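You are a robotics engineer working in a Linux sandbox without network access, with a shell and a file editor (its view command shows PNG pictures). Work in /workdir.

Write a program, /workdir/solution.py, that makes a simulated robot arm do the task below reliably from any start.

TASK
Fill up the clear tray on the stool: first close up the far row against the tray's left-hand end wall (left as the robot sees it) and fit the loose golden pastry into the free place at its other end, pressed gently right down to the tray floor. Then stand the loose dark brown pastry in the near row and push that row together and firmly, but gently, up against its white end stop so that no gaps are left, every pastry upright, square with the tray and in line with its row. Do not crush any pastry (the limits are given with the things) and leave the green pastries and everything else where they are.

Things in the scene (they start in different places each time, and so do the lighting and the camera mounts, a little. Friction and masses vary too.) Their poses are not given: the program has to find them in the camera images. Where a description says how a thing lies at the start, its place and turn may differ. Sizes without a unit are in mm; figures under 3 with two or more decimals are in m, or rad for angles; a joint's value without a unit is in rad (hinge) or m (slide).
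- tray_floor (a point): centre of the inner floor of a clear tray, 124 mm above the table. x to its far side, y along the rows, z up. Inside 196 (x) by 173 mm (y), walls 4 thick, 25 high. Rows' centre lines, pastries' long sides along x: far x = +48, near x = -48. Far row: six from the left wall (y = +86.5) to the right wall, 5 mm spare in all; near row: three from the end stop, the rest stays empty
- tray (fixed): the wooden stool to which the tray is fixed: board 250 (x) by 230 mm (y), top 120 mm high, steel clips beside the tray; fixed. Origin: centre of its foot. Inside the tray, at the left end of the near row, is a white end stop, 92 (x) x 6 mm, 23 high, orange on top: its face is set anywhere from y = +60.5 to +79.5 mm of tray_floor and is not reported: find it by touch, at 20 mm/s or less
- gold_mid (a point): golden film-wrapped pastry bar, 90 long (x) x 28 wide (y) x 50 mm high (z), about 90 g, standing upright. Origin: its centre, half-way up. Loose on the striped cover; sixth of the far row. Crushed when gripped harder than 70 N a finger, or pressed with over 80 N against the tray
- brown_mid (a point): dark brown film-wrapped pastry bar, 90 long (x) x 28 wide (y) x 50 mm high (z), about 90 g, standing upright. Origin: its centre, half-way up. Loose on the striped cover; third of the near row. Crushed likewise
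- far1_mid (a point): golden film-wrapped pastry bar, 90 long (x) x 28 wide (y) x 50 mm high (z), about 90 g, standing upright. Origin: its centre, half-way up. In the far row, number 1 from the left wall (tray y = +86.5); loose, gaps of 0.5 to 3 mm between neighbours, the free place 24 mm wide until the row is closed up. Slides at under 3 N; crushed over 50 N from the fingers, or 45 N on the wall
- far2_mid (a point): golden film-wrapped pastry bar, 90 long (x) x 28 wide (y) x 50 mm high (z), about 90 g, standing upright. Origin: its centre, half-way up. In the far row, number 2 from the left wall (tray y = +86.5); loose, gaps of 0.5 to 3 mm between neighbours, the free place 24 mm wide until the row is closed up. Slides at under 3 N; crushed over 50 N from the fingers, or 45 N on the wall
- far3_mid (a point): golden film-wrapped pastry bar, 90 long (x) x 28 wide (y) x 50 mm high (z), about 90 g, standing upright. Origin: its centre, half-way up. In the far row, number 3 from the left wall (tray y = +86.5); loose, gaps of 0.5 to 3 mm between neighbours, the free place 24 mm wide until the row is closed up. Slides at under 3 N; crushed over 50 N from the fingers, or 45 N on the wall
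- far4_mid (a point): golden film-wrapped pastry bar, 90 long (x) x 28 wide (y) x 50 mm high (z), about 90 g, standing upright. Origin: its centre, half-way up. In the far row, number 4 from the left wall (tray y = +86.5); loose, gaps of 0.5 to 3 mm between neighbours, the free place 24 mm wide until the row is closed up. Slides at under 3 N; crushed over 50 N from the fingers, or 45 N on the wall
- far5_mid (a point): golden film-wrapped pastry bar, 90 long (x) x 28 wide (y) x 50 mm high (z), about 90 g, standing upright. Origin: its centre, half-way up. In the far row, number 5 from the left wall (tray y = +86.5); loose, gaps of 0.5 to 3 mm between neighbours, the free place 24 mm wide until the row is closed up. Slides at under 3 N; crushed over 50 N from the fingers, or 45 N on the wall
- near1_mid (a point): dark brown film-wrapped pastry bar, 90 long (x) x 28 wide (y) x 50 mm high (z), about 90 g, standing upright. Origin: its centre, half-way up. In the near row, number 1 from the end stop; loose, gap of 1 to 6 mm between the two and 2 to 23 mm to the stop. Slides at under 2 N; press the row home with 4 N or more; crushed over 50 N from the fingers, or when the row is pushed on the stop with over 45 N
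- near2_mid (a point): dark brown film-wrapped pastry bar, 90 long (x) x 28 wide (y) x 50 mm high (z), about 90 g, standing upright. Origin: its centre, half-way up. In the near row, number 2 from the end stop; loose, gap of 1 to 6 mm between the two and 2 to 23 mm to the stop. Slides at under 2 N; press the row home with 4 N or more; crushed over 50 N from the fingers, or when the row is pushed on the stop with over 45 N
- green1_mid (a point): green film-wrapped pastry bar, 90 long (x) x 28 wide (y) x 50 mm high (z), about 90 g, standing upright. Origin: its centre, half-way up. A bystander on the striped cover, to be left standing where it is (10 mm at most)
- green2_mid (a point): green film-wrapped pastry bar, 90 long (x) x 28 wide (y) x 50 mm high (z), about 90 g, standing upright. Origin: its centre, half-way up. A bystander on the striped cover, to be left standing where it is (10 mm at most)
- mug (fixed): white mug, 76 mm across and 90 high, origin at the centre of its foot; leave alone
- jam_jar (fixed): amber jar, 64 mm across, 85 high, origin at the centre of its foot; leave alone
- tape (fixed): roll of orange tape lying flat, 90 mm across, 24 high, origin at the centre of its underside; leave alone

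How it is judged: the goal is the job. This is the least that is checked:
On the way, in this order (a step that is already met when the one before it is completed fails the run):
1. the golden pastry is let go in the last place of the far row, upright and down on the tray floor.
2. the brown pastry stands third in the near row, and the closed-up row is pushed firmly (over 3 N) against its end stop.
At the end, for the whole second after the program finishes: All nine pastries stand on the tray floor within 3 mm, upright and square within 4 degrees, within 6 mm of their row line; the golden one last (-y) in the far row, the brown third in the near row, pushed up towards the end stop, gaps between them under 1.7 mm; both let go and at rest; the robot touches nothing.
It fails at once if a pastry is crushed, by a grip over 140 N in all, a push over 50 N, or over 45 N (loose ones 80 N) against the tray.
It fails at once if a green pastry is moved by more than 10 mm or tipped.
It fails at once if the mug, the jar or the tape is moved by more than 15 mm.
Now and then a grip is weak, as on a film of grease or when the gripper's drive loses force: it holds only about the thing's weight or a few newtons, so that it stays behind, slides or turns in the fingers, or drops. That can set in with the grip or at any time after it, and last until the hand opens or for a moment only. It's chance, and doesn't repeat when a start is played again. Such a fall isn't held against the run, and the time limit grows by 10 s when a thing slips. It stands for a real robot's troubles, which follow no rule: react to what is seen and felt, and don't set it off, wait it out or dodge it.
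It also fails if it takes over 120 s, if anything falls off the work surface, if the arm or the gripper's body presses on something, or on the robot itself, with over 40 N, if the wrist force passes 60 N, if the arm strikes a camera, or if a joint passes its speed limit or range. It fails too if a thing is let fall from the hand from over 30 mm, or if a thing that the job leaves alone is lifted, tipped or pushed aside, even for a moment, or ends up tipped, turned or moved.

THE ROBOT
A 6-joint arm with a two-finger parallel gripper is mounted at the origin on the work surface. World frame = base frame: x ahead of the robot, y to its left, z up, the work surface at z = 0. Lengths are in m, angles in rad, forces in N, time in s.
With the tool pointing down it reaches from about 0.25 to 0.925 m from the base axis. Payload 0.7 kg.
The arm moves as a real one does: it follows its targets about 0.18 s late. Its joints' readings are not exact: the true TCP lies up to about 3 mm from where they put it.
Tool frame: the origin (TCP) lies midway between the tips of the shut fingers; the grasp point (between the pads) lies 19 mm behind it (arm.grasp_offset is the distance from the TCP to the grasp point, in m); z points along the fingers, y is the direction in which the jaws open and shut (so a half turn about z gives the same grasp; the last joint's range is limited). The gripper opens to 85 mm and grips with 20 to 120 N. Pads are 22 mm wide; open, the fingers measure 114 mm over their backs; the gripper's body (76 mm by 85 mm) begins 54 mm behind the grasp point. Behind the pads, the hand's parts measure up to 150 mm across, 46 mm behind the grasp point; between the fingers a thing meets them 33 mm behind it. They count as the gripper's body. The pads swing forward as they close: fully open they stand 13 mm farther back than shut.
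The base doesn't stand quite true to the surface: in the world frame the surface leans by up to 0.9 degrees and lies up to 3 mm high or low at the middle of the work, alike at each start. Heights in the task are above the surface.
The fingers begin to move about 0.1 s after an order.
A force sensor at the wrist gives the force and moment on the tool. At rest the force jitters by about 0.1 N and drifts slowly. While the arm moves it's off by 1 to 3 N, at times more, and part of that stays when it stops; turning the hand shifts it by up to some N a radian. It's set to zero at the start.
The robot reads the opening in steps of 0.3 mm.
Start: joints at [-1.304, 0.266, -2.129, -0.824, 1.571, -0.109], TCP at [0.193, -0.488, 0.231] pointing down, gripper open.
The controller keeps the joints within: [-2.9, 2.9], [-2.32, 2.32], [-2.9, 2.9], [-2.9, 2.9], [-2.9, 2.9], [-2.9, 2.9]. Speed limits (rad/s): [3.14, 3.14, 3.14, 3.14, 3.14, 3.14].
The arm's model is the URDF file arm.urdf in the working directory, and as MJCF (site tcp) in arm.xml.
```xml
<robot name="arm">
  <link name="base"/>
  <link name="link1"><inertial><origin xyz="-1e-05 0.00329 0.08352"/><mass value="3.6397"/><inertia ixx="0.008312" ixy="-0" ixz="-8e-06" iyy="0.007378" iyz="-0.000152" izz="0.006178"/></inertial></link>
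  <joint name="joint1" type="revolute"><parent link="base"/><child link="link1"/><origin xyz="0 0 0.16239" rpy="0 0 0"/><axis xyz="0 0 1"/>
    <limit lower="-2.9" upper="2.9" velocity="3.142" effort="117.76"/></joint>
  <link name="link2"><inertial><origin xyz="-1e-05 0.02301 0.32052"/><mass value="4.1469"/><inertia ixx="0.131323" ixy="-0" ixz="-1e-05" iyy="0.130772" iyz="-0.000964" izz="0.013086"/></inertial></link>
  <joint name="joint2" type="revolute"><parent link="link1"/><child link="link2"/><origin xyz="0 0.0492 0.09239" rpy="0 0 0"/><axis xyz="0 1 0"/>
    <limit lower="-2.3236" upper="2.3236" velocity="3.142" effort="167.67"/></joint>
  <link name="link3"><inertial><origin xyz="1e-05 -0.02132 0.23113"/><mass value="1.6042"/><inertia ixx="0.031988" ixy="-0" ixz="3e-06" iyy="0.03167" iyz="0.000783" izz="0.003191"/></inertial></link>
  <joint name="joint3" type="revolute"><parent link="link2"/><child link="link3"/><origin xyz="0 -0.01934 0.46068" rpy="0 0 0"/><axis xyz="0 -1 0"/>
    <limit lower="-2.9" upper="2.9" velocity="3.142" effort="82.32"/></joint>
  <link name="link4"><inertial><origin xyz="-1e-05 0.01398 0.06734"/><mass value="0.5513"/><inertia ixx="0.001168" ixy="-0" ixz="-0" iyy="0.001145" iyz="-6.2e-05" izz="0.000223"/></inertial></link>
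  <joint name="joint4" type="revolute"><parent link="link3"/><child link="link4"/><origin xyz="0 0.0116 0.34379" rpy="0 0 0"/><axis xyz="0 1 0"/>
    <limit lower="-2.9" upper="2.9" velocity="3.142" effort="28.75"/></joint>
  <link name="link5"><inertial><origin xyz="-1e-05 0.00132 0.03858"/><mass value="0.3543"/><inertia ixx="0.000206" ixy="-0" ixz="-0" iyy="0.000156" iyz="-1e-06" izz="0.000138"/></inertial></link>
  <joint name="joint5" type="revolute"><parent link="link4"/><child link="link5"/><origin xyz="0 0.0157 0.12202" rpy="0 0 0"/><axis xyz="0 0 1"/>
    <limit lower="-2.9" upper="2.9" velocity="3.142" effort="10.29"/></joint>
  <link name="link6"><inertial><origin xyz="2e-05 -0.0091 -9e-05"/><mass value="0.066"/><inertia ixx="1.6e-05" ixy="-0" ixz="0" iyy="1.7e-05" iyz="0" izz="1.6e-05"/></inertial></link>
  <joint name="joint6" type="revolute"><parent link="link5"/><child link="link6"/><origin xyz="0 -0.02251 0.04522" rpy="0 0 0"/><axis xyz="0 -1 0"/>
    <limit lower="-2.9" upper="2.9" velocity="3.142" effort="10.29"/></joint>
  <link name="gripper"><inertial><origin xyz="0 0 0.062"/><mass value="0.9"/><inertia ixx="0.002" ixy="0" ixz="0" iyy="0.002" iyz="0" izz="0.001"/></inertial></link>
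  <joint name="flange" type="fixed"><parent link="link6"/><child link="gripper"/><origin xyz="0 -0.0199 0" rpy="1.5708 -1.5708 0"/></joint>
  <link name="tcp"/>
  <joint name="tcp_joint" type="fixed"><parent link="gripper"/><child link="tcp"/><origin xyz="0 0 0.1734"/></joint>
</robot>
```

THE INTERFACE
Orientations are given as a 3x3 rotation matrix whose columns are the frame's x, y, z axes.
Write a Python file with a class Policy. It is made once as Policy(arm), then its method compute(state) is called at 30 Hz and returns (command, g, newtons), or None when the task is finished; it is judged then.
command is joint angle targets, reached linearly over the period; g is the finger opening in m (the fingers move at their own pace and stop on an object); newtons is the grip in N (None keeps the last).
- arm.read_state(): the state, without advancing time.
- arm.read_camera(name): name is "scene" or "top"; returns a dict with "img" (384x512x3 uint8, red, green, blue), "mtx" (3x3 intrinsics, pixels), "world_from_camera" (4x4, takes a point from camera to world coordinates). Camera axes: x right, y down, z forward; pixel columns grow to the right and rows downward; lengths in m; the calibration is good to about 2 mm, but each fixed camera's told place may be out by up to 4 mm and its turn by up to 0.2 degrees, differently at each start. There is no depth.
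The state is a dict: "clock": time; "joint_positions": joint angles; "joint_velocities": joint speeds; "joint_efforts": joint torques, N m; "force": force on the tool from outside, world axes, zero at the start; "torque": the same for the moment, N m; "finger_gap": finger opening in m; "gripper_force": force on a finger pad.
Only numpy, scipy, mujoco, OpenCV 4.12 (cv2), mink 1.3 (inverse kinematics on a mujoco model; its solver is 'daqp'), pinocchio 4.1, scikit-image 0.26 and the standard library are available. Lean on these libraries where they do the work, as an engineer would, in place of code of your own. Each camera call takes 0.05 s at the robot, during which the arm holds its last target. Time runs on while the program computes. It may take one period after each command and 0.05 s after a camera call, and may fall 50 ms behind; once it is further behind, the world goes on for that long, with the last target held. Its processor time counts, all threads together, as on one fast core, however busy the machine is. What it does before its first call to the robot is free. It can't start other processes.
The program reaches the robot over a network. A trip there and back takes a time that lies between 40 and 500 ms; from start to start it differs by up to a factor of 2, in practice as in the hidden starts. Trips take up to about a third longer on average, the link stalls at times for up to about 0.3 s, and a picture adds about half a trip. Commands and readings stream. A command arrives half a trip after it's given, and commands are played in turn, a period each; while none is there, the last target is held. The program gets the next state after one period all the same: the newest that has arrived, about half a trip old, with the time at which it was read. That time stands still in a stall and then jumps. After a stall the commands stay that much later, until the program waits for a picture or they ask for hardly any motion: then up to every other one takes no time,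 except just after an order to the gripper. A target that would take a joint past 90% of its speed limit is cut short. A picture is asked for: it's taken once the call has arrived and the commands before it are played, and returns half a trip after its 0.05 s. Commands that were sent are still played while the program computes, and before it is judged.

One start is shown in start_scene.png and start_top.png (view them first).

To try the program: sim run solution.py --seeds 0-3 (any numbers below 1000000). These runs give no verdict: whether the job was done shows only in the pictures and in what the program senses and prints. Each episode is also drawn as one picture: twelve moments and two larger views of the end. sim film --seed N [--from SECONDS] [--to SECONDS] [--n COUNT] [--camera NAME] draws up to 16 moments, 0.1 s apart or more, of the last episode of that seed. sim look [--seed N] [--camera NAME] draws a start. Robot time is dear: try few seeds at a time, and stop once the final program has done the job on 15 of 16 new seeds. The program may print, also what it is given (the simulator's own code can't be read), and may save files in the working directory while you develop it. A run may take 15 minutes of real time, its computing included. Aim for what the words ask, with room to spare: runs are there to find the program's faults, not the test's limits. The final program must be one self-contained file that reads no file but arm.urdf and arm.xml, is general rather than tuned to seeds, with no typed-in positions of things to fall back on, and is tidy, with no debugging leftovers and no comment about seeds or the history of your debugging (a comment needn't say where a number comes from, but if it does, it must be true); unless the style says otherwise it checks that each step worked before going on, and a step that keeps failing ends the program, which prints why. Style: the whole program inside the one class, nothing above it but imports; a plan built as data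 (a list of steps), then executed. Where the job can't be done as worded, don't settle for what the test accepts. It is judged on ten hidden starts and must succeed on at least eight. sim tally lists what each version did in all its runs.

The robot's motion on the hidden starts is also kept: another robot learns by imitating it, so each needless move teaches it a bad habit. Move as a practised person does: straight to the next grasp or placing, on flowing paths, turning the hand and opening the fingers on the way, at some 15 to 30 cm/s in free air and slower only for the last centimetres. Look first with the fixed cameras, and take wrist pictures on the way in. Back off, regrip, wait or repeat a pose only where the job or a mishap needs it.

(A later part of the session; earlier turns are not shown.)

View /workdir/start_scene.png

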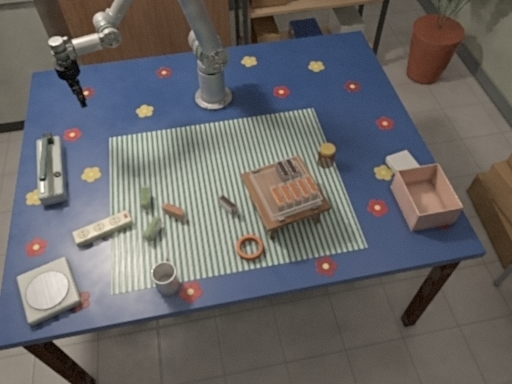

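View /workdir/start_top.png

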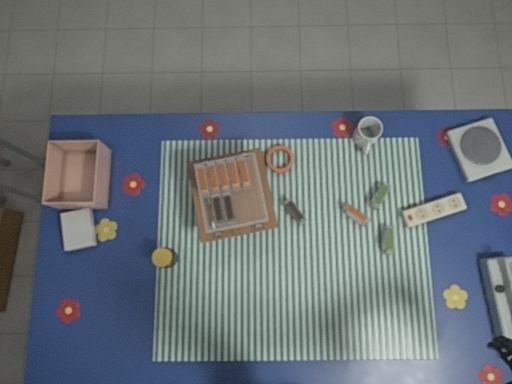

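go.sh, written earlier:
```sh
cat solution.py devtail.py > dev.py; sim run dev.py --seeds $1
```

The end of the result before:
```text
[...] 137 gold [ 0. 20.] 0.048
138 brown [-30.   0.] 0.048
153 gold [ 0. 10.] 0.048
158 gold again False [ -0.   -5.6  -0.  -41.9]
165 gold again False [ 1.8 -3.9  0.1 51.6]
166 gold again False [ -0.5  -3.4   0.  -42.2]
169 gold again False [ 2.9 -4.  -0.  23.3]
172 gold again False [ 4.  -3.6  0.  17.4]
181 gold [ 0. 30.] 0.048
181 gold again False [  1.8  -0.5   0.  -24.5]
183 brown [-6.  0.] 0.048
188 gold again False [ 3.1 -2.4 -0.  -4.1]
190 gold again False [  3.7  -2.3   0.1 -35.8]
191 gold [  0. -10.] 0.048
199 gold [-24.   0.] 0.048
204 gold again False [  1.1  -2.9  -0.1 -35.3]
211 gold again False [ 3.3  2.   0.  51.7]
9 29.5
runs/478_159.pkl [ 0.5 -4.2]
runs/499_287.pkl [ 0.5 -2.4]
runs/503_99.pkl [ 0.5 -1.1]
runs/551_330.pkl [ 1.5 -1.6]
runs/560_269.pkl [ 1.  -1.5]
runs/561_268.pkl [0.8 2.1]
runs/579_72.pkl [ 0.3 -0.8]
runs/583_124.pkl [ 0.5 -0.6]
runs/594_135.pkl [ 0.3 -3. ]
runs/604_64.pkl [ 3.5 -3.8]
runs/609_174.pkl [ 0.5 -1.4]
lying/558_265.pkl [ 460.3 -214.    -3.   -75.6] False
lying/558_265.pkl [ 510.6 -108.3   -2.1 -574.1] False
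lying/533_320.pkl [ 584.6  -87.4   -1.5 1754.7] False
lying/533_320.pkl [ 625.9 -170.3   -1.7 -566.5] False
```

```bash
cd /workdir && cat solution.py
```

```bash
cd /workdir && cat offl.py devtail.py go.sh ev.py toptail.py top1.py; ls; sim tally
```

```text
import itertools
from collections import deque, namedtuple

import cv2
import mink
import mujoco
import numpy as np
from scipy.optimize import least_squares
from scipy.signal import find_peaks
from scipy.spatial.transform import Rotation


class Policy:
    """Fills the pastry tray: the golden pastry into the far row, the brown one into the near row.

    A thing's pose is (x, y, z, yaw) of the middle of its foot. A hand pose is (x, y, z, yaw, roll,
    pitch) of the TCP: with all angles zero the fingers point down and the jaws open along y, and
    pitch leans the hand about the jaws' axis. Steps and motions are generators that yield once
    per control period; a step that does not work raises Mishap.
    """

    class Mishap(Exception):
        """A step did not have the effect it should."""

    # After a mishap the plan goes on at `resume_at`, unless `salvage` names another step.
    Step = namedtuple("Step", "name action args resume_at salvage", defaults=(None,))
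    Box = namedtuple("Box", "centre yaw half radius", defaults=(0.0,))

    PERIOD = 1 / 30
    TRIES = 4

    # The things, in m. Places in the tray are in the frame of the tray's floor.
    LENGTH, WIDTH, HEIGHT = 0.090, 0.028, 0.050
    BOARD_HALF, BOARD_TOP = np.array([0.125, 0.115]), 0.120
    FLOOR, WALL_HEIGHT, END_WALL = 0.124, 0.025, 0.0865
    FAR_ROW, NEAR_ROW = 0.048, -0.048
    FREE_PLACE, LAST_PLACE = 0.024, END_WALL - 5.5 * WIDTH
    STOP_RANGE = (0.0605, 0.0795)

    # The hand.
    PAD_HALF = 0.011
    GRIP_FORCE = 30.0
    GRIP_DEPTH = {"gold": 0.015, "brown": 0.022}
    OPEN_GAPS, RELEASE_GAP = (0.048, 0.042), 0.034
    # As far right in the near row as leaves the shut fingers room to get behind the pastry.
    BROWN_PLACE = -END_WALL + 2 * PAD_HALF + 0.0105 + WIDTH / 2

    # Calibration of the cell. The surface's lean z = a + b x + c y was found by touch; the fixed
    # part of the top camera's error by looking at a pastry set down at known places.
    SURFACE = (-0.0046, 0.0065, 0.0068)
    CAMERA_TURN, CAMERA_SHIFT = np.radians(0.33), (-0.001, 0.0, 0.004)
    # Allowance across the rows for the way each pastry ends up off the place aimed at.
    AIM = {"gold": 0.001, "brown": -0.0014}
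    # Height above a standing pastry's foot at which the top camera sees the middle of its colour.
    COLOUR_HEIGHT = {"gold": 0.042, "brown": 0.036, "green": 0.044}
    # The map of the table: its cells and the height at which it is drawn.
    CELL, MAP_LEVEL = 0.003, 0.04
    MAP_X, MAP_Y = np.arange(0.2, 0.9, CELL), np.arange(-0.55, 0.55, CELL)

    # Motion.
    SPEED, ACCELERATION = 0.28, 0.7
    RUN_UP_SPEED, CREEP_SPEED = 0.018, 0.008
    METRES_PER_RADIAN = 0.14
    JOINT_STICK = 0.008                 # rad by which a target must turn back before a loaded joint follows
    SENSOR_OFFSET = 3.5                 # N that the wrist sensor may show with nothing touching
    BUMP_FORCE = 10.0
    SAFE_HEIGHT = 0.24
    DOWN = np.array([0.0, 0.0, -1.0])

    def __init__(self, arm):
        self.arm = arm
        model = mujoco.MjModel.from_xml_path("arm.xml")
        self.sensed = mink.Configuration(model)
        self.aimed = mink.Configuration(model)
        self.tcp_task = mink.FrameTask("tcp", "site", position_cost=1.0, orientation_cost=0.3)
        self.limits = [mink.ConfigurationLimit(model)]

        self.plan = [
            self.Step("survey", self.survey, (), "survey"),
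            self.Step("find gold", self.find, ("gold",), "find gold"),
            self.Step("pick gold", self.pick, ("gold",), "find gold"),
            self.Step("close far row", self.close_far_row, (), "find gold", self.salvage_gold),
            self.Step("fit gold", self.fit_gold, (), "find gold", self.salvage_gold),
            self.Step("press gold", self.press_gold, (), "find gold"),
            self.Step("find brown", self.find, ("brown",), "find brown"),
            self.Step("pick brown", self.pick, ("brown",), "find brown"),
            self.Step("stand brown", self.stand_brown, (), "find brown", self.salvage_brown),
            self.Step("push near row", self.push_near_row, (), "push near row"),
            self.Step("inspect", self.inspect, (), "inspect"),
        ]
        self.runner = None
        self.state = self.pose = self.force = None      # latest readings
        self.forces = deque(maxlen=3)
        self.target, self.gap = None, 0.085             # what is asked of the arm and the fingers
        self.tray = None                # pose of the tray's floor, as the camera sees it
        self.loose = {}                 # poses of the pastries yet to be picked, likewise
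        self.bystanders = []            # boxes round the green pastries and the mug, likewise
        self.backdrop = None            # the map's red tint without the pastries that have been handled
        self.elbow_room = None          # distance from each cell of the map to the nearest thing
        self.shift = np.zeros(3)        # from the camera's coordinates to the arm's
        self.calibrated = False
        self.held = None                # width of what is between the fingers
        self.grip = None                # pose of the hand relative to the upright pastry that it holds
        self.picked_at = None

    # ------------------------------------------------------------------ running the plan

    def compute(self, state):
        self.state = state
        self.pose = self.forward(state["joint_positions"])
        self.forces.append(state["force"])
        self.force = np.mean(self.forces, axis=0)
        if self.runner is None:
            self.aimed.update(state["joint_positions"])
            self.target = self.pose.copy()
            self.runner = self.execute()
        try:
            next(self.runner)
        except StopIteration:
            return None
        return self.inverse(self.target), self.gap, self.GRIP_FORCE

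    def execute(self):
        names = [step.name for step in self.plan]
        failures = dict.fromkeys(names, 0)
        index = 0
        while index < len(self.plan):
            step = self.plan[index]
            try:
                yield from step.action(*step.args)
                index += 1
            except self.Mishap as mishap:
                failures[step.name] += 1
                print(f"{self.state['clock']:.1f} s, {step.name}: {mishap}.")
                if failures[step.name] == self.TRIES:
                    print(f"Giving up: '{step.name}' failed {self.TRIES} times.")
                    return
                index = names.index((yield from self.recover(step)))
        print("The tray is filled.")

    def recover(self, step):
        """Clear up after a mishap; returns the name of the step to go on with."""
        if self.held and not self.holding():
            self.held = self.grip = None
            next_step = step.salvage and (yield from step.salvage())
            if next_step:
                return next_step
        if self.grip is not None:
            yield from self.put_back()
        yield from self.stand_clear()
        return step.resume_at

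    # ------------------------------------------------------------------ steps

    def survey(self):
        """Find the tray and everything on the cover."""
        view = self.look()
        self.tray = self.find_tray(view)
        self.find_loose(view)
        if len(self.loose) < 2:
            raise self.Mishap("the two loose pastries are not both seen")
        yield

    def find(self, kind):
        """Look for the pastry again if it has been handled, and stand it up if it has toppled."""
        if kind in self.loose:
            return
        pose, upright = self.find_again(self.look(), kind)
        if not upright:
            print(f"The {kind} pastry lies on its side.")
            yield from self.set_upright(pose)
            yield from self.stand_clear()
            pose, upright = self.find_again(self.look(), kind)
        if not upright:
            raise self.Mishap("the pastry still lies on its side")
        self.loose[kind] = pose

    def pick(self, kind):
        """Grip the pastry across its top."""
        seen = self.loose.pop(kind)
        self.backdrop[self.footprint(seen)] = 0
        grasp, gap = self.choose_grasp(seen, self.GRIP_DEPTH[kind])
        here = self.target
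        in_tray = self.over_stool(here)

        def open_once_clear():
            if not in_tray or np.linalg.norm(self.target[:3] - here[:3]) > 0.03:
                self.gap = gap

        leave = [here, here + [0, 0, 0.035, 0, 0, 0]] if in_tray else [here]
        yield from self.glide(self.route(leave, grasp, gap), meanwhile=open_once_clear)
        yield from self.close_on(self.WIDTH)
        offset = (self.pose[:3] - self.shift - seen[:3]) @ self.turn(grasp[3])
        self.grip, self.picked_at = np.array([offset[0], 0, offset[2], 0, 0, grasp[5]]), grasp

    def close_far_row(self):
        """Bring the golden pastry in over the right wall and push the row along with its side."""
        x, height = self.FAR_ROW + self.AIM["gold"], self.WALL_HEIGHT + 0.005
        start = -self.END_WALL + self.FREE_PLACE - self.WIDTH / 2 - 0.007
        yield from self.carry([self.carrying(x, start - 0.035, height + 0.020), self.carrying(x, start, height)],
                              end_speed=self.RUN_UP_SPEED)
        reach = self.LAST_PLACE - 0.0024 - start
        if (yield from self.feel(self.along_rows(), reach, force=4.5, lead=0.0025, run_up=reach - 0.0015)):
            self.learn_row_end()
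            yield from self.ease_off(self.along_rows(), 0.002)

    def fit_gold(self):
        """Lower the pastry until the fingers are just above the row, push the row home and let go."""
        for attempt in range(3):
            tips = self.in_tray(self.target)[2] - self.PAD_HALF * abs(np.sin(self.target[5]))
            if not (yield from self.feel(self.DOWN, tips - self.HEIGHT - 0.003, force=3.0, lead=0.003)):
                break
            print("The golden pastry met the tray's rim.")
            yield from self.ease_off(self.DOWN, 0.004)
            if attempt == 0 and (yield from self.feel(self.along_rows(), 0.010, force=4.5, lead=0.0022)):
                self.learn_row_end()
                yield from self.ease_off(self.along_rows(), 0.002)
            else:
                yield from self.sidestep(-0.004)
        else:
            raise self.Mishap("the pastry does not go into its place")
        if not (yield from self.feel(self.along_rows(), 0.009, force=4.0, lead=0.002)):
            raise self.Mishap("the far row did not come up against the wall")
        self.learn_row_end()
        self.target[:2] = self.pose[:2]
        yield from self.pause(0.15)
        yield from self.release()

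    def learn_row_end(self):
        """The held pastry lies against the closed row: check that, and correct the tray's place by it."""
        error = self.in_tray(self.pose)[1] - self.LAST_PLACE
        if abs(error) > 0.007:
            raise self.Mishap(f"the far row stopped {error * 1000:+.0f} mm from its place")
        if self.holding():
            self.shift += error * self.along_rows()

    def press_gold(self):
        """Press the golden pastry down with the shut fingers, and check its height by them."""
        for _ in range(3):
            self.gap = 0.0
            above = self.at(self.FAR_ROW, self.LAST_PLACE, self.HEIGHT + 0.004)
            if np.abs(above - self.target).max() > 0.005:
                yield from self.glide([self.target, above])
            else:
                yield from self.pause(0.2)
            if not (yield from self.feel(self.DOWN, 0.010, force=3.0, lead=0.0018)):
                raise self.Mishap("the golden pastry is not in its place")
            if self.state["finger_gap"] < self.WIDTH / 2:
                break
            print("The golden pastry had not slid down.")
            yield from self.ease_off(self.DOWN, 0.003)
            yield from self.release()
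        else:
            raise self.Mishap("the golden pastry is stuck")
        error = self.in_tray(self.pose)[2] - self.HEIGHT
        if abs(error) > 0.0025:
            raise self.Mishap(f"the golden pastry's top is {error * 1000:+.0f} mm off")

    def stand_brown(self):
        """Stand the brown pastry in the near row, keeping off the far row on the way down."""
        x, y = self.NEAR_ROW + self.AIM["brown"], self.BROWN_PLACE
        yield from self.carry([self.carrying(x - 0.004, y, self.HEIGHT + 0.040),
                               self.carrying(x - 0.004, y, self.HEIGHT - 0.008),
                               self.carrying(x, y, self.WALL_HEIGHT + 0.003)])
        for _ in range(3):
            height = self.in_tray(self.target)[2] - self.grip[2]
            if not (yield from self.feel(self.DOWN, height - self.WALL_HEIGHT + 0.004, force=3.0, lead=0.003)):
                break
            print("The brown pastry met the tray's rim.")
            yield from self.ease_off(self.DOWN, 0.003)
            yield from self.sidestep(0.004)
        else:
            raise self.Mishap("the pastry does not go into the near row")
        height = self.in_tray(self.target)[2] - self.grip[2]
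        touched = yield from self.feel(self.DOWN, height + 0.004, force=2.5, lead=0.0018, run_up=height - 0.001)
        if not touched:
            print("The floor was not felt: the grip gave way.")
        self.target[2] = self.pose[2]
        yield from self.release()

    def push_near_row(self):
        """Push the row home with the flat side of the shut fingers, low down."""
        behind = self.BROWN_PLACE - self.WIDTH / 2 - self.PAD_HALF - 0.007
        nearest, farthest = np.array(self.STOP_RANGE) - 3 * self.WIDTH - self.PAD_HALF
        yield from self.reach_in(self.NEAR_ROW, behind, 0.012, np.pi / 2)
        if not (yield from self.feel(self.along_rows(), farthest + 0.007 - behind, force=5.0, lead=0.003,
                                     run_up=nearest - behind)):
            raise self.Mishap("the near row did not come up against the end stop")
        yield from self.pause(0.3)
        reached = self.in_tray(self.pose)[1]
        yield from self.withdraw(self.along_rows())
        if not nearest - 0.004 < reached < farthest + 0.004:
            raise self.Mishap("the near row came to a halt where the end stop cannot be")

    def inspect(self):
        """Check in the picture that the far row is closed and in line, and tidy it if not."""
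        yield from self.pause(0.1)
        widest_gap, out_of_line = self.measure_far_row(self.look())
        if out_of_line < -0.0045:
            print("The golden pastry is out of line.")
            home = self.FAR_ROW - self.LENGTH / 2 - self.PAD_HALF
            yield from self.reach_in(home - 0.015, self.LAST_PLACE + 0.002, 0.020, 0.0)
            yield from self.feel(self.across_rows(), 0.015, force=4.0, lead=0.003, run_up=0.012)
            yield from self.pause(0.3)
            yield from self.withdraw(self.across_rows())
< truncated lines 306-682 >
...     """
        start, gone, slack = self.target.copy(), 0.0, 0.0
        unloaded = -self.force @ direction
        progress = deque(maxlen=12)
        clock = None
        while True:
            resistance = -self.force @ direction
            if self.state["clock"] != clock:
                clock = self.state["clock"]
                progress.append((self.pose[:3] - start[:3]) @ direction)
                settled = len(progress) == progress.maxlen
                if not settled:
                    unloaded += 0.25 * (resistance - unloaded)
                stuck = settled and abs(progress[-1] - progress[0]) < 0.0002
                slack = max(slack + (0.002 if stuck else -0.001) * self.PERIOD, 0)
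            if resistance > min(unloaded, self.SENSOR_OFFSET) + force:
                return True
            if gone >= reach and (stuck or progress[-1] > reach - lead + 0.0005):
                return False
            speed = self.RUN_UP_SPEED if gone < run_up else self.CREEP_SPEED
            gone = max(gone, min(gone + speed * self.PERIOD, max(progress[-1] + lead + slack, run_up), reach))
            self.target = start + np.r_[gone * direction, 0, 0, 0]
            yield
            if guarded:
                self.check_grip()

    def ease_off(self, direction, distance):
        """Come off a contact by a small distance. Under load the joints stick unless first overdriven."""
        contact = self.target + np.r_[(self.pose[:3] - self.target[:3]) @ direction * direction, 0, 0, 0]
        stick = self.JOINT_STICK * np.hypot(*contact[:2])
        for back, seconds in ((distance + stick, 0.2), (distance, 0.6)):
            self.target = contact - np.r_[back * direction, 0, 0, 0]
            yield from self.pause(seconds)

    def check_grip(self):
        if self.held and self.state["finger_gap"] < self.held - 0.008:
            raise self.Mishap("the pastry slipped out of the fingers")

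    def pause(self, seconds):
        for _ in range(round(seconds / self.PERIOD)):
            yield

    def wait_for(self, condition, seconds):
        for _ in range(round(seconds / self.PERIOD)):
            yield
            if condition():
                return True
        return False

    # ------------------------------------------------------------------ seeing

    def look(self):
        """A picture from the top camera, with its red and yellow tints relative to the brightness."""
        view = dict(self.arm.read_camera("top"))
        camera = view["world_from_camera"] = view["world_from_camera"].copy()
        camera[:3, :3] = self.turn(self.CAMERA_TURN) @ camera[:3, :3]
        camera[:3, 3] += self.CAMERA_SHIFT
        red, green, blue = cv2.split(view["img"].astype(np.float32) + 4)
        bright = cv2.GaussianBlur(green, (0, 0), 2)
        view.update(red=(red - green) / bright, yellow=(green - blue) / bright,
                    wood=red - green, light=np.sqrt(green))
        return view

    @staticmethod
    def grid(xs, ys, z=0.0):
        return np.stack(np.broadcast_arrays(xs[:, None], ys[None, :], z), axis=-1)

    @staticmethod
    def sample(view, channel, points):
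        """The picture's values where these world points are seen."""
        camera = view["world_from_camera"]
        pixels = (points - camera[:3, 3]) @ camera[:3, :3] @ view["mtx"].T
        pixels = (pixels[..., :2] / pixels[..., 2:]).astype(np.float32)
        return cv2.remap(view[channel], pixels, None, cv2.INTER_LINEAR)

    @staticmethod
    def in_line(view, points, z):
        """Where the lines of sight to these points cross the height z."""
        eye = view["world_from_camera"][:3, 3]
        return eye + (points - eye) * (eye[2] - z) / (eye[2] - points[..., 2:])

    def find_tray(self, view):
        """Pose of the tray's floor, from the outline of the stool's board."""
        xs, ys = np.arange(0.2, 0.95, 0.005), np.arange(-0.5, 0.62, 0.005)
        red = np.clip(self.sample(view, "red", self.grid(xs, ys, self.BOARD_TOP)), -0.1, 0.2)
        window = self.grid(*[np.arange(-38, 39) * 0.005] * 2)
        yaws = np.radians(np.arange(-30, 31, 3))
        scores = []
        for yaw in yaws:
            outside = (np.abs(window @ self.turn(yaw))[..., :2] - self.BOARD_HALF).max(axis=-1)
            rim = -np.sign(outside) * (np.abs(outside) < 0.02)
            scores.append(cv2.filter2D(red, -1, (rim / np.abs(rim).sum()).astype(np.float32)))
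        k, i, j = np.unravel_index(np.argmax(scores), np.shape(scores))
        if scores[k][i, j] < 0.05:
            raise self.Mishap("the stool is not seen")

        board = np.r_[self.on_surface(xs[i], ys[j]) + [0, 0, self.BOARD_TOP], yaws[k]]
        across, along = np.arange(-0.012, 0.0121, 0.0005), np.linspace(-0.104, 0.104, 96)
        for _ in range(2):
            rows, offsets = [], []
            for axis, side in itertools.product((0, 1), (-1, 1)):
                strip = self.grid(along, side * (self.BOARD_HALF[axis] + across))
                strip = strip[..., [1, 0, 2]] if axis == 0 else strip
                wood = self.sample(view, "wood", strip @ self.turn(board[3]).T + board[:3])
                fall = -np.gradient(wood.reshape(8, 12, -1).mean(axis=1), axis=1)
                fall = np.maximum(fall - 0.5 * fall.max(axis=1, keepdims=True), 0)
                offsets += list(fall @ across / (fall.sum(axis=1) + 1e-9))
                for place in along.reshape(8, 12).mean(axis=1):
                    rows.append((side, 0, -side * place, 1, 0) if axis == 0 else (0, side, side * place, 0, 1))
            rows, offsets = np.array(rows), np.array(offsets)
            dx, dy, dyaw, _, _ = least_squares(lambda p: 1000 * (rows @ p - offsets), np.zeros(5),
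                                               loss="cauchy", f_scale=0.5).x
            board += np.r_[self.turn(board[3]) @ [dx, dy, 0], dyaw]
        return board + [0, 0, self.FLOOR - self.BOARD_TOP, 0]

    def find_shift(self, view):
        """Measure the camera's offset at this start from where it sees the resting wrist."""
        pose = self.forward(self.arm.read_state()["joint_positions"])
        ahead = self.sensed.get_transform_frame_to_world("link5", "body").rotation().as_matrix()[:, 2]
        up = self.attitude(pose)[:, 2]
        wrist = np.array([ahead, np.cross(up, ahead), up])
        offsets = self.grid(*[np.arange(-0.011, 0.0111, 0.0005)] * 2).reshape(-1, 1, 3)

        def light(x, y, z):
            points = np.stack(np.broadcast_arrays(x, y, z), axis=-1) @ wrist
            return self.sample(view, "light", pose[:3] + points + offsets)

        def round_edge(radius, height, degrees):
            angle = np.radians(np.arange(-degrees, degrees + 1, 6))
            inner, outer = (light(r * np.cos(angle), r * np.sin(angle), height)
                            for r in (radius - 0.002, radius + 0.002))
            return inner - outer

        angle = np.radians(np.arange(-60, 61, 6))
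        before, seam, after = (light(-0.043 + step, 0.024 * np.sin(angle), 0.216 + 0.024 * np.cos(angle))
                               for step in (-0.0035, 0, 0.0035))
        end_cap = np.sqrt(np.abs(round_edge(0.0225, 0.255, 150))).mean(axis=1)
        housing = np.maximum(round_edge(0.027, 0.205, 120), 0).mean(axis=1)
        dark_seam = (np.minimum(before, after) - seam).mean(axis=1)
        score = end_cap + 0.5 * (housing + dark_seam)
        return -offsets[score.argmax(), 0] if score.max() > 1.3 else np.zeros(3)

    def map_table(self, view):
        """Maps of the red and the yellow tint against the striped cover, and of where the cover lies bare."""
        points = self.grid(self.MAP_X, self.MAP_Y, self.MAP_LEVEL)
        red, yellow = self.sample(view, "red", points), self.sample(view, "yellow", points)
        on_board = (self.in_line(view, points, self.BOARD_TOP) - self.tray[:3]) @ self.turn(self.tray[3])
        hidden = (np.abs(on_board)[..., :2] < self.BOARD_HALF + 0.005).all(axis=-1)
        cover = ((cv2.blur(red, (7, 7)) < -0.03) & (cv2.blur(yellow, (7, 7)) > -0.03)).astype(np.float32)
        share = cv2.blur(cover, (51, 51)) + 1e-6
        on_cover = cv2.blur(np.maximum(cover, hidden), (45, 45)) > 0.3
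        red, yellow = ((tint - cv2.blur(tint * cover, (51, 51)) / share) * (on_cover & ~hidden)
                       for tint in (red, yellow))
        return red, yellow, (cover > 0) & ~hidden & (yellow < 0.06)

    @staticmethod
    def colour_of(kind, red, yellow):
        """How much each cell looks like a pastry of this kind: 1 or more on one."""
        if kind == "gold":
            return red / 0.3 * np.clip((yellow + 0.02) / 0.06, 0, 1)
        if kind == "green":
            return yellow / 0.15 * np.clip((0.12 - red) / 0.08, 0, 1)
        return red / 0.1 * (1 - cv2.dilate(np.clip((np.abs(yellow) - 0.045) / 0.03, 0, 1), np.ones((3, 3))))

    def footprint(self, pose):
        """The cells of the map that a standing pastry may tint."""
        local = (self.grid(self.MAP_X, self.MAP_Y) - pose[:3]) @ self.turn(pose[3])
        return (np.abs(local[..., :2]) < (0.058, 0.032)).all(axis=-1)

    def find_loose(self, view):
        """Find the pastries and the mug on the cover."""
        red, yellow, bare = self.map_table(view)
        window = self.grid(*[np.arange(-20, 21) * self.CELL] * 2)
        yaws = np.radians(np.arange(-90, 90, 15))
        shapes = []
        for yaw in yaws:
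            u, v, _ = np.moveaxis(window @ self.turn(yaw), -1, 0)
            around = ((abs(u) > 0.046) | (abs(v) > 0.020)) & (abs(u) < 0.058) & (abs(v) < 0.034)
            parts = [(abs(u) < 0.034) & (abs(v) < 0.010)] + [around & (w > 0) for w in (u, -u, v, -v)]
            shapes.append([part.astype(np.float32) / part.sum() for part in parts])

        def bars(kind, count):
            """The places most like a bar of this colour with none of it on any side."""
            colour = self.colour_of(kind, red, yellow)
            likeness = np.clip(colour, 0, 1)
            padded = np.pad(likeness, 20)
            scores = np.array([cv2.filter2D(likeness, -1, bar - 0.375 * sum(sides)) for bar, *sides in shapes])
            found = []
            for _ in range(count + 3):
                k, i, j = np.unravel_index(scores.argmax(), scores.shape)
                bar, *sides = (np.sum(part * padded[i:i + 41, j:j + 41]) for part in shapes[k])
                found.append((bar - 1.5 * max(sides), self.MAP_X[i], self.MAP_Y[j], yaws[k]))
                scores[:, max(i - 12, 0):i + 12, max(j - 12, 0):j + 12] = -1
            return [self.centre_on(view, colour, np.r_[self.on_surface(x, y), yaw], self.COLOUR_HEIGHT[kind])[0]
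                    for score, x, y, yaw in sorted(found, reverse=True)[:count] if score > 0.45]

        self.loose = {kind: pose for kind in ("gold", "brown") for pose in bars(kind, 1)}
        self.bystanders = [self.pastry_box(pose) for pose in bars("green", 2)]

        disc = (np.linalg.norm(window, axis=-1) < 0.04).astype(np.float32)
        mug = cv2.filter2D(np.clip(red / 0.06, 0, 1) * (np.abs(yellow) < 0.1), -1, disc / disc.sum())
        for pose in self.loose.values():
            mug[self.footprint(pose)] = 0
        i, j = np.unravel_index(mug.argmax(), mug.shape)
        if mug[i, j] > 0.6:
            self.bystanders.append(self.Box(np.array([self.MAP_X[i], self.MAP_Y[j], 0.045]), 0, (0, 0, 0.045), 0.044))
        self.backdrop = red
        self.elbow_room = self.CELL * cv2.distanceTransform(np.pad(bare[1:-1, 1:-1], 1).astype(np.uint8), cv2.DIST_L2, 5)

    def find_again(self, view, kind):
        """Pose of a pastry that was lost or put back, and whether it stands, from what is new on the cover."""
        red, yellow, _ = self.map_table(view)
        cells = self.grid(self.MAP_X, self.MAP_Y)[..., :2]
        hand = self.in_line(view, self.target[:3] + [0, 0, 0.07], self.MAP_LEVEL)[:2]
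        in_sight = (np.linalg.norm(cells, axis=-1) > 0.29) & (np.linalg.norm(cells - hand, axis=-1) > 0.10)
        new = (red - self.backdrop) * in_sight
        outline = np.clip(new / 0.08, 0, 1)
        mass = cv2.blur(outline, (13, 13))
        i, j = np.unravel_index(mass.argmax(), mass.shape)
        if mass[i, j] < 0.45:
            raise self.Mishap("the pastry is not seen on the cover")
        pose = np.r_[self.on_surface(self.MAP_X[i], self.MAP_Y[j]), 0.0]
        pose, _ = self.centre_on(view, outline, pose, 0.018, half=(0.055, 0.055))
        pose, (length, width) = self.centre_on(view, outline, pose, 0.018, half=(0.060, 0.045))
        if length < 0.062:
            raise self.Mishap("the pastry stands on its end or is partly hidden")
        sight = (pose[:3] - view["world_from_camera"][:3, 3]) @ self.turn(pose[3])
        if width > 0.038 + 0.025 * abs(sight[1] / sight[2]):
            return pose, False
        return self.centre_on(view, self.colour_of(kind, new, yellow), pose, self.COLOUR_HEIGHT[kind])[0], True

    def centre_on(self, view, colour, pose, height, half=(0.056, 0.026)):
        """Refine a pastry's pose from the moments of its patch on a map; also returns the patch's size."""
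        pose = pose.copy()
        window = self.grid(*(np.arange(-h, h + 1e-4, 0.001) for h in half), height)
        for _ in range(3):
            places = self.in_line(view, window @ self.turn(pose[3]).T + pose[:3], self.MAP_LEVEL)
            cells = (places[..., 1::-1] - [self.MAP_Y[0], self.MAP_X[0]]) / self.CELL
            patch = cv2.remap(colour, cells.astype(np.float32), None, cv2.INTER_LINEAR)
            low, high = np.percentile(patch, (20, 92))
            if high - low < 0.1:
                raise self.Mishap("the pastry's outline is too faint")
            m = cv2.moments(np.clip(((patch - low) / (high - low) - 0.45) / 0.4, 0, 1).astype(np.float32))
            centre = np.array([m["m01"], m["m10"]]) / m["m00"] * 0.001 - half
            pose[:3] += self.turn(pose[3]) @ np.r_[centre, 0]
            pose[3] += 0.5 * np.arctan2(2 * m["mu11"], m["mu02"] - m["mu20"])
        return pose, 0.001 * np.sqrt(12 * np.array([m["mu02"], m["mu20"]]) / m["m00"])

    def measure_far_row(self, view):
        """The widest gap in the far row, and how far its last pastry is from the row's line."""
        step = 0.00025
        xs, ys = np.arange(-0.046, 0.0461, 4 * step), np.arange(-0.09, 0.09, step)
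        points = self.grid(self.FAR_ROW + xs, ys, 0.045) @ self.turn(self.tray[3]).T + self.tray[:3]
        red = cv2.GaussianBlur(self.sample(view, "red", points), (0, 0), sigmaX=0.002 / step, sigmaY=1)
        tops, _ = find_peaks(red[np.abs(xs) < 0.022].mean(axis=0), distance=0.02 / step, prominence=0.025)
        if len(tops) != 6:
            raise self.Mishap(f"{len(tops)} pastries are seen in the far row")
        last = red[:, tops[0]]
        low = max(last[xs < 0].min(), last[xs > 0].min())
        weight = np.clip(((last - low) / (np.percentile(last, 80) - low) - 0.3) / 0.4, 0, 1)
        return np.diff(ys[tops]).max() - self.WIDTH, weight @ xs / weight.sum()
```

```text
import numpy as np,pickle,time,solution,glob
from survey import load
from rd import rd
class Arm:
    def read_camera(s,n): return s.c
np.set_printoptions(precision=1,suppress=True,linewidth=150)
D=pickle.load(open('det.pkl','rb'));W=[]
for i in list(range(16))+list(range(100,220)):
    a=Arm();a.c=load(i) if i>99 else pickle.load(open(f'data/g{i}.pkl','rb'))['top']
    p=solution.Policy(a);list(p.survey());p.target=np.array([.15,-.22,.24,0,0,0]);v=p.look()
    if len(p.bystanders)!=3: print(i,'bystanders',len(p.bystanders))
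    for k in('gold','brown'):
        s=p.loose.pop(k);keep=p.backdrop.copy();p.backdrop[p.footprint(s)]=0
        if np.linalg.norm(s[:2]-D[i][1][k][0,:2])>.012: print(i,'differs',k)
        g,gap=p.choose_grasp(s,p.GRIP_DEPTH[k])
        if abs(g[4:]).max()>0: print(i,k,np.degrees(g[4:]),gap)
        try:
            q,up=p.find_again(v,k)
            if not up or np.linalg.norm(q[:2]-s[:2])>.001: print(i,k,'again',up,(q-s)*1e3)
        except p.Mishap as e: print(i,k,e,s)
        p.backdrop=keep
    W.append(len(p.clear_spots(s)))
print(min(W),np.median(W))
def raw(d):
    d=dict(d);c=d['world_from_camera']=d['world_from_camera'].copy();c[:3,:3]=p.turn(-p.CAMERA_TURN)@c[:3,:3];c[:3,3]-=p.CAMERA_SHIFT;return d
for f in sorted(glob.glob('runs/*.pkl')):
    L,P,T,N=rd(f)
    if P[-1]['tag']=='inspect': a.c=raw(P[-1]);p.tray=T;print(f,np.array(p.measure_far_row(p.look()))*1e3)
for f in glob.glob('lying/*'):
    L,P,T,N=rd(f);a.c=raw(P[0]);p=solution.Policy(a);list(p.survey());p.target=L[-1]['cmd']
    for k in p.loose: p.backdrop[p.footprint(p.loose[k])]=0
    a.c=raw(P[-1]);v=p.look()
    for k in range(2):
        q,up=p.find_again(v,'gold');print(f,q*1e3,up);m=p.footprint(q);p.backdrop[m]=p.map_table(v)[0][m]

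import pickle
_P=Policy
class Policy(_P):
    def __init__(s,arm):
        super().__init__(arm); s.q=[]; s.fh=None; s.tag=''
        def wrap(st):
            def f(*a):
                s.tag=st.name; yield from st.action(*a)
                if st.name in('fit gold','press gold','pick gold','stand brown'): s.line+=' | %s %.1fs'%(st.name,s.state['clock'])+(' shift %s'%(s.shift[:2]*1e3).round(1) if st.name in('pick gold','fit gold') else '')
                if st.name.startswith('pick') and abs(s.picked_at[4:]).max()>0: print('  tilt',np.degrees(s.picked_at[4:]))
            return st._replace(action=f)
        s.plan=[wrap(x) for x in s.plan]; s.line=''
    def measure_far_row(s,v):
        r=super().measure_far_row(v); print('  gap, x',np.round(np.array(r)*1e3,1),s.line); return r
    def look(s):
        v=super().look(); st=s.arm.read_state()
        s.q.append(('pic',dict(img=v['img'],mtx=v['mtx'],world_from_camera=v['world_from_camera'],tag=s.tag,q=st['joint_positions'],t=st['clock'],shift=s.shift.copy()))); return v
    def compute(s,st):
        r=super().compute(st)
        s.q.append(('log',dict(st,tag=s.tag,cmd=s.target.copy(),pos=s.pose,g=s.gap,shift=s.shift.copy(),grip=None if s.grip is None else s.grip.copy())))
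        if s.fh is None and s.tray is not None:
            n='%d_%d'%tuple(s.tray[:2]*1e3); s.fh=open('runs/%s.pkl'%n,'wb'); s.q.append(('tray',s.tray)); print('  log',n)
        if s.fh:
            for x in s.q: pickle.dump(x,s.fh)
            s.q=[]; s.fh.flush()
        return r
cat solution.py devtail.py > dev.py; sim run dev.py --seeds $1
import sys,os
from cap import *
from rd import rd
def centre(pr,ax):
    lo=max(pr[:len(pr)//2].min(),pr[len(pr)//2:].min());hi=np.percentile(pr,80);w=np.clip(((pr-lo)/(hi-lo)-.3)/.4,0,1);return (w*ax).sum()/w.sum()
def peaks(pr,ax,n):
    from scipy.signal import find_peaks
    i,pp=find_peaks(pr,distance=40,prominence=0);i=np.sort(i[np.argsort(-pp['prominences'])[:n]])[::-1];o=[]
    for k in i:
        sl=slice(max(k-24,0),k+25);w=np.clip(pr[sl]-(pr[k]+max(pr[sl][:24].min(),pr[sl][25:].min()))/2,0,None);o.append((w*ax[sl]).sum()/w.sum())
    return np.array(o)
fs=sorted(glob.glob('runs/*.pkl'),key=os.path.getmtime)[-int(sys.argv[1]):];ims=[]
for f in fs:
    L,P,T,N=rd(f);d=P[-1];p,v=view(d);v['world_from_camera']=d['world_from_camera']
    S=lambda ch,xs,ys,z:p.sample(v,ch,p.grid(xs,ys,z)@p.turn(T[3]).T+T[:3])
    ys=np.arange(-.09,.09,.0005);xs=np.arange(-.046,.0461,.0005)
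    gy=peaks(S('red',.048+xs[50:-50],ys,.046).mean(0),ys,6);gx=[centre(S('red',.048+xs,y+np.arange(-.005,.0051,.001),.044).mean(1),xs) for y in gy]
    by=peaks(-S('light',-.048+xs[50:-50],ys[110:],.05).mean(0),ys[110:],3);bx=[centre(-S('light',-.048+xs,y+np.arange(-.005,.0051,.001),.048).mean(1),xs) for y in by]
    print(f[5:-4],'t %.0f'%L[-1]['clock'],'gold x',np.array(gx)*1e3,'pitch',-np.diff(gy)*1e3,'| brown x',np.array(bx)*1e3,'pitch',-np.diff(by)*1e3)
    from vis import project
    G=p.grid(np.arange(.125,-.125,-.0006),np.arange(.12,-.12,-.0006),.048)@p.turn(T[3]).T+T[:3];im=cv2.remap(v['img'],project(v,G).astype('f4'),None,cv2.INTER_CUBIC)
    cv2.putText(im,f[5:-4],(5,410),0,.6,(255,255,0),2);ims.append(im)
ims+=[ims[0]*0]*(-len(ims)%4)
cv2.imwrite('z1.png',np.vstack([np.hstack(ims[j:j+4]) for j in range(0,len(ims),4)])[...,::-1])

_Q=Policy
class Policy(_Q):
    def topple(s,kind,sign):
        yield from s.pick(kind)
        g=s.target.copy(); up=g+[0,0,.02,0,0,0]; t=g.copy(); t[4]=sign*.68; t[2]+=.004; s.grip=None
        yield from s.glide([g,up,t+[0,0,.016,0,0,0],t],guarded=False,rounding=.01); yield from s.pause(.4)
        s.gap=.06; yield from s.pause(.6)
        yield from s.stand_clear()
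    def execute(s):
        s.step=s.plan[0]
        yield from s.survey()
        yield from s.topple('gold',1); yield from s.topple('brown',-1); s.look(); yield
arm.urdf
arm.xml
cal.py
cal_479.pkl
cal_559.pkl
cal_561.pkl
calev.py
caltail.py
cap.py
coarse.pkl
data
det.pkl
dev.py
devtail.py
ed.py
ev.py
exp1.py
exp1_body.py
exp2.py
exp2_body.py
exp3.py
exp3_body.py
exp_base.py
go.sh
grab.py
ident.py
ident2.py
log.pkl
log2.pkl
looks
lying
m_scene.png
m_top.png
offl.py
old1.pkl
ortho.py
pics
plot.py
rd.py
runs
runs1
solution.py
start_scene.png
start_top.png
survey.py
t1.py
t2.py
t3.py
t4.py
t5.py
t6.py
top1.py
toptail.py
v1.py
vis.py
vis2.py
vis3.py
vis4.py
vis5.py
z1.png
z2.png
version 1, grab.py: 1 runs, on seeds 0; peak wrist force 0 N, highest fall 0 mm, largest shift of a thing to be left alone 0 mm
version 2, grab.py: 15 runs, on seeds 1-15; peak wrist force 0 N, highest fall 0 mm, largest shift of a thing to be left alone 0 mm
version 3, exp1.py: 1 runs, on seeds 0; peak wrist force 44 N, highest fall 0 mm, largest shift of a thing to be left alone 0 mm
version 4, exp2.py: 1 runs, on seeds 0; peak wrist force 27 N, highest fall 3 mm, largest shift of a thing to be left alone 0 mm
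version 5, exp3.py: 1 runs, on seeds 0; peak wrist force 24 N, highest fall 0 mm, largest shift of a thing to be left alone 0 mm
version 6, dev.py: 2 runs, on seeds 0-1; peak wrist force 61 N, highest fall 10 mm, largest shift of a thing to be left alone 0 mm
version 7, dev.py: 3 runs, on seeds 0,2-3; peak wrist force 24 N, highest fall 8 mm, largest shift of a thing to be left alone 0 mm
version 8, cal.py: 3 runs, on seeds 0,2-3; peak wrist force 25 N, highest fall 0 mm, largest shift of a thing to be left alone 0 mm
version 9, dev.py: 12 runs, on seeds 0-11; peak wrist force 20 N, highest fall 9 mm, largest shift of a thing to be left alone 0 mm
version 10, dev.py: 2 runs, on seeds 0,5; peak wrist force 7 N, highest fall 0 mm, largest shift of a thing to be left alone 0 mm
The program as it stands hasn't run.
```

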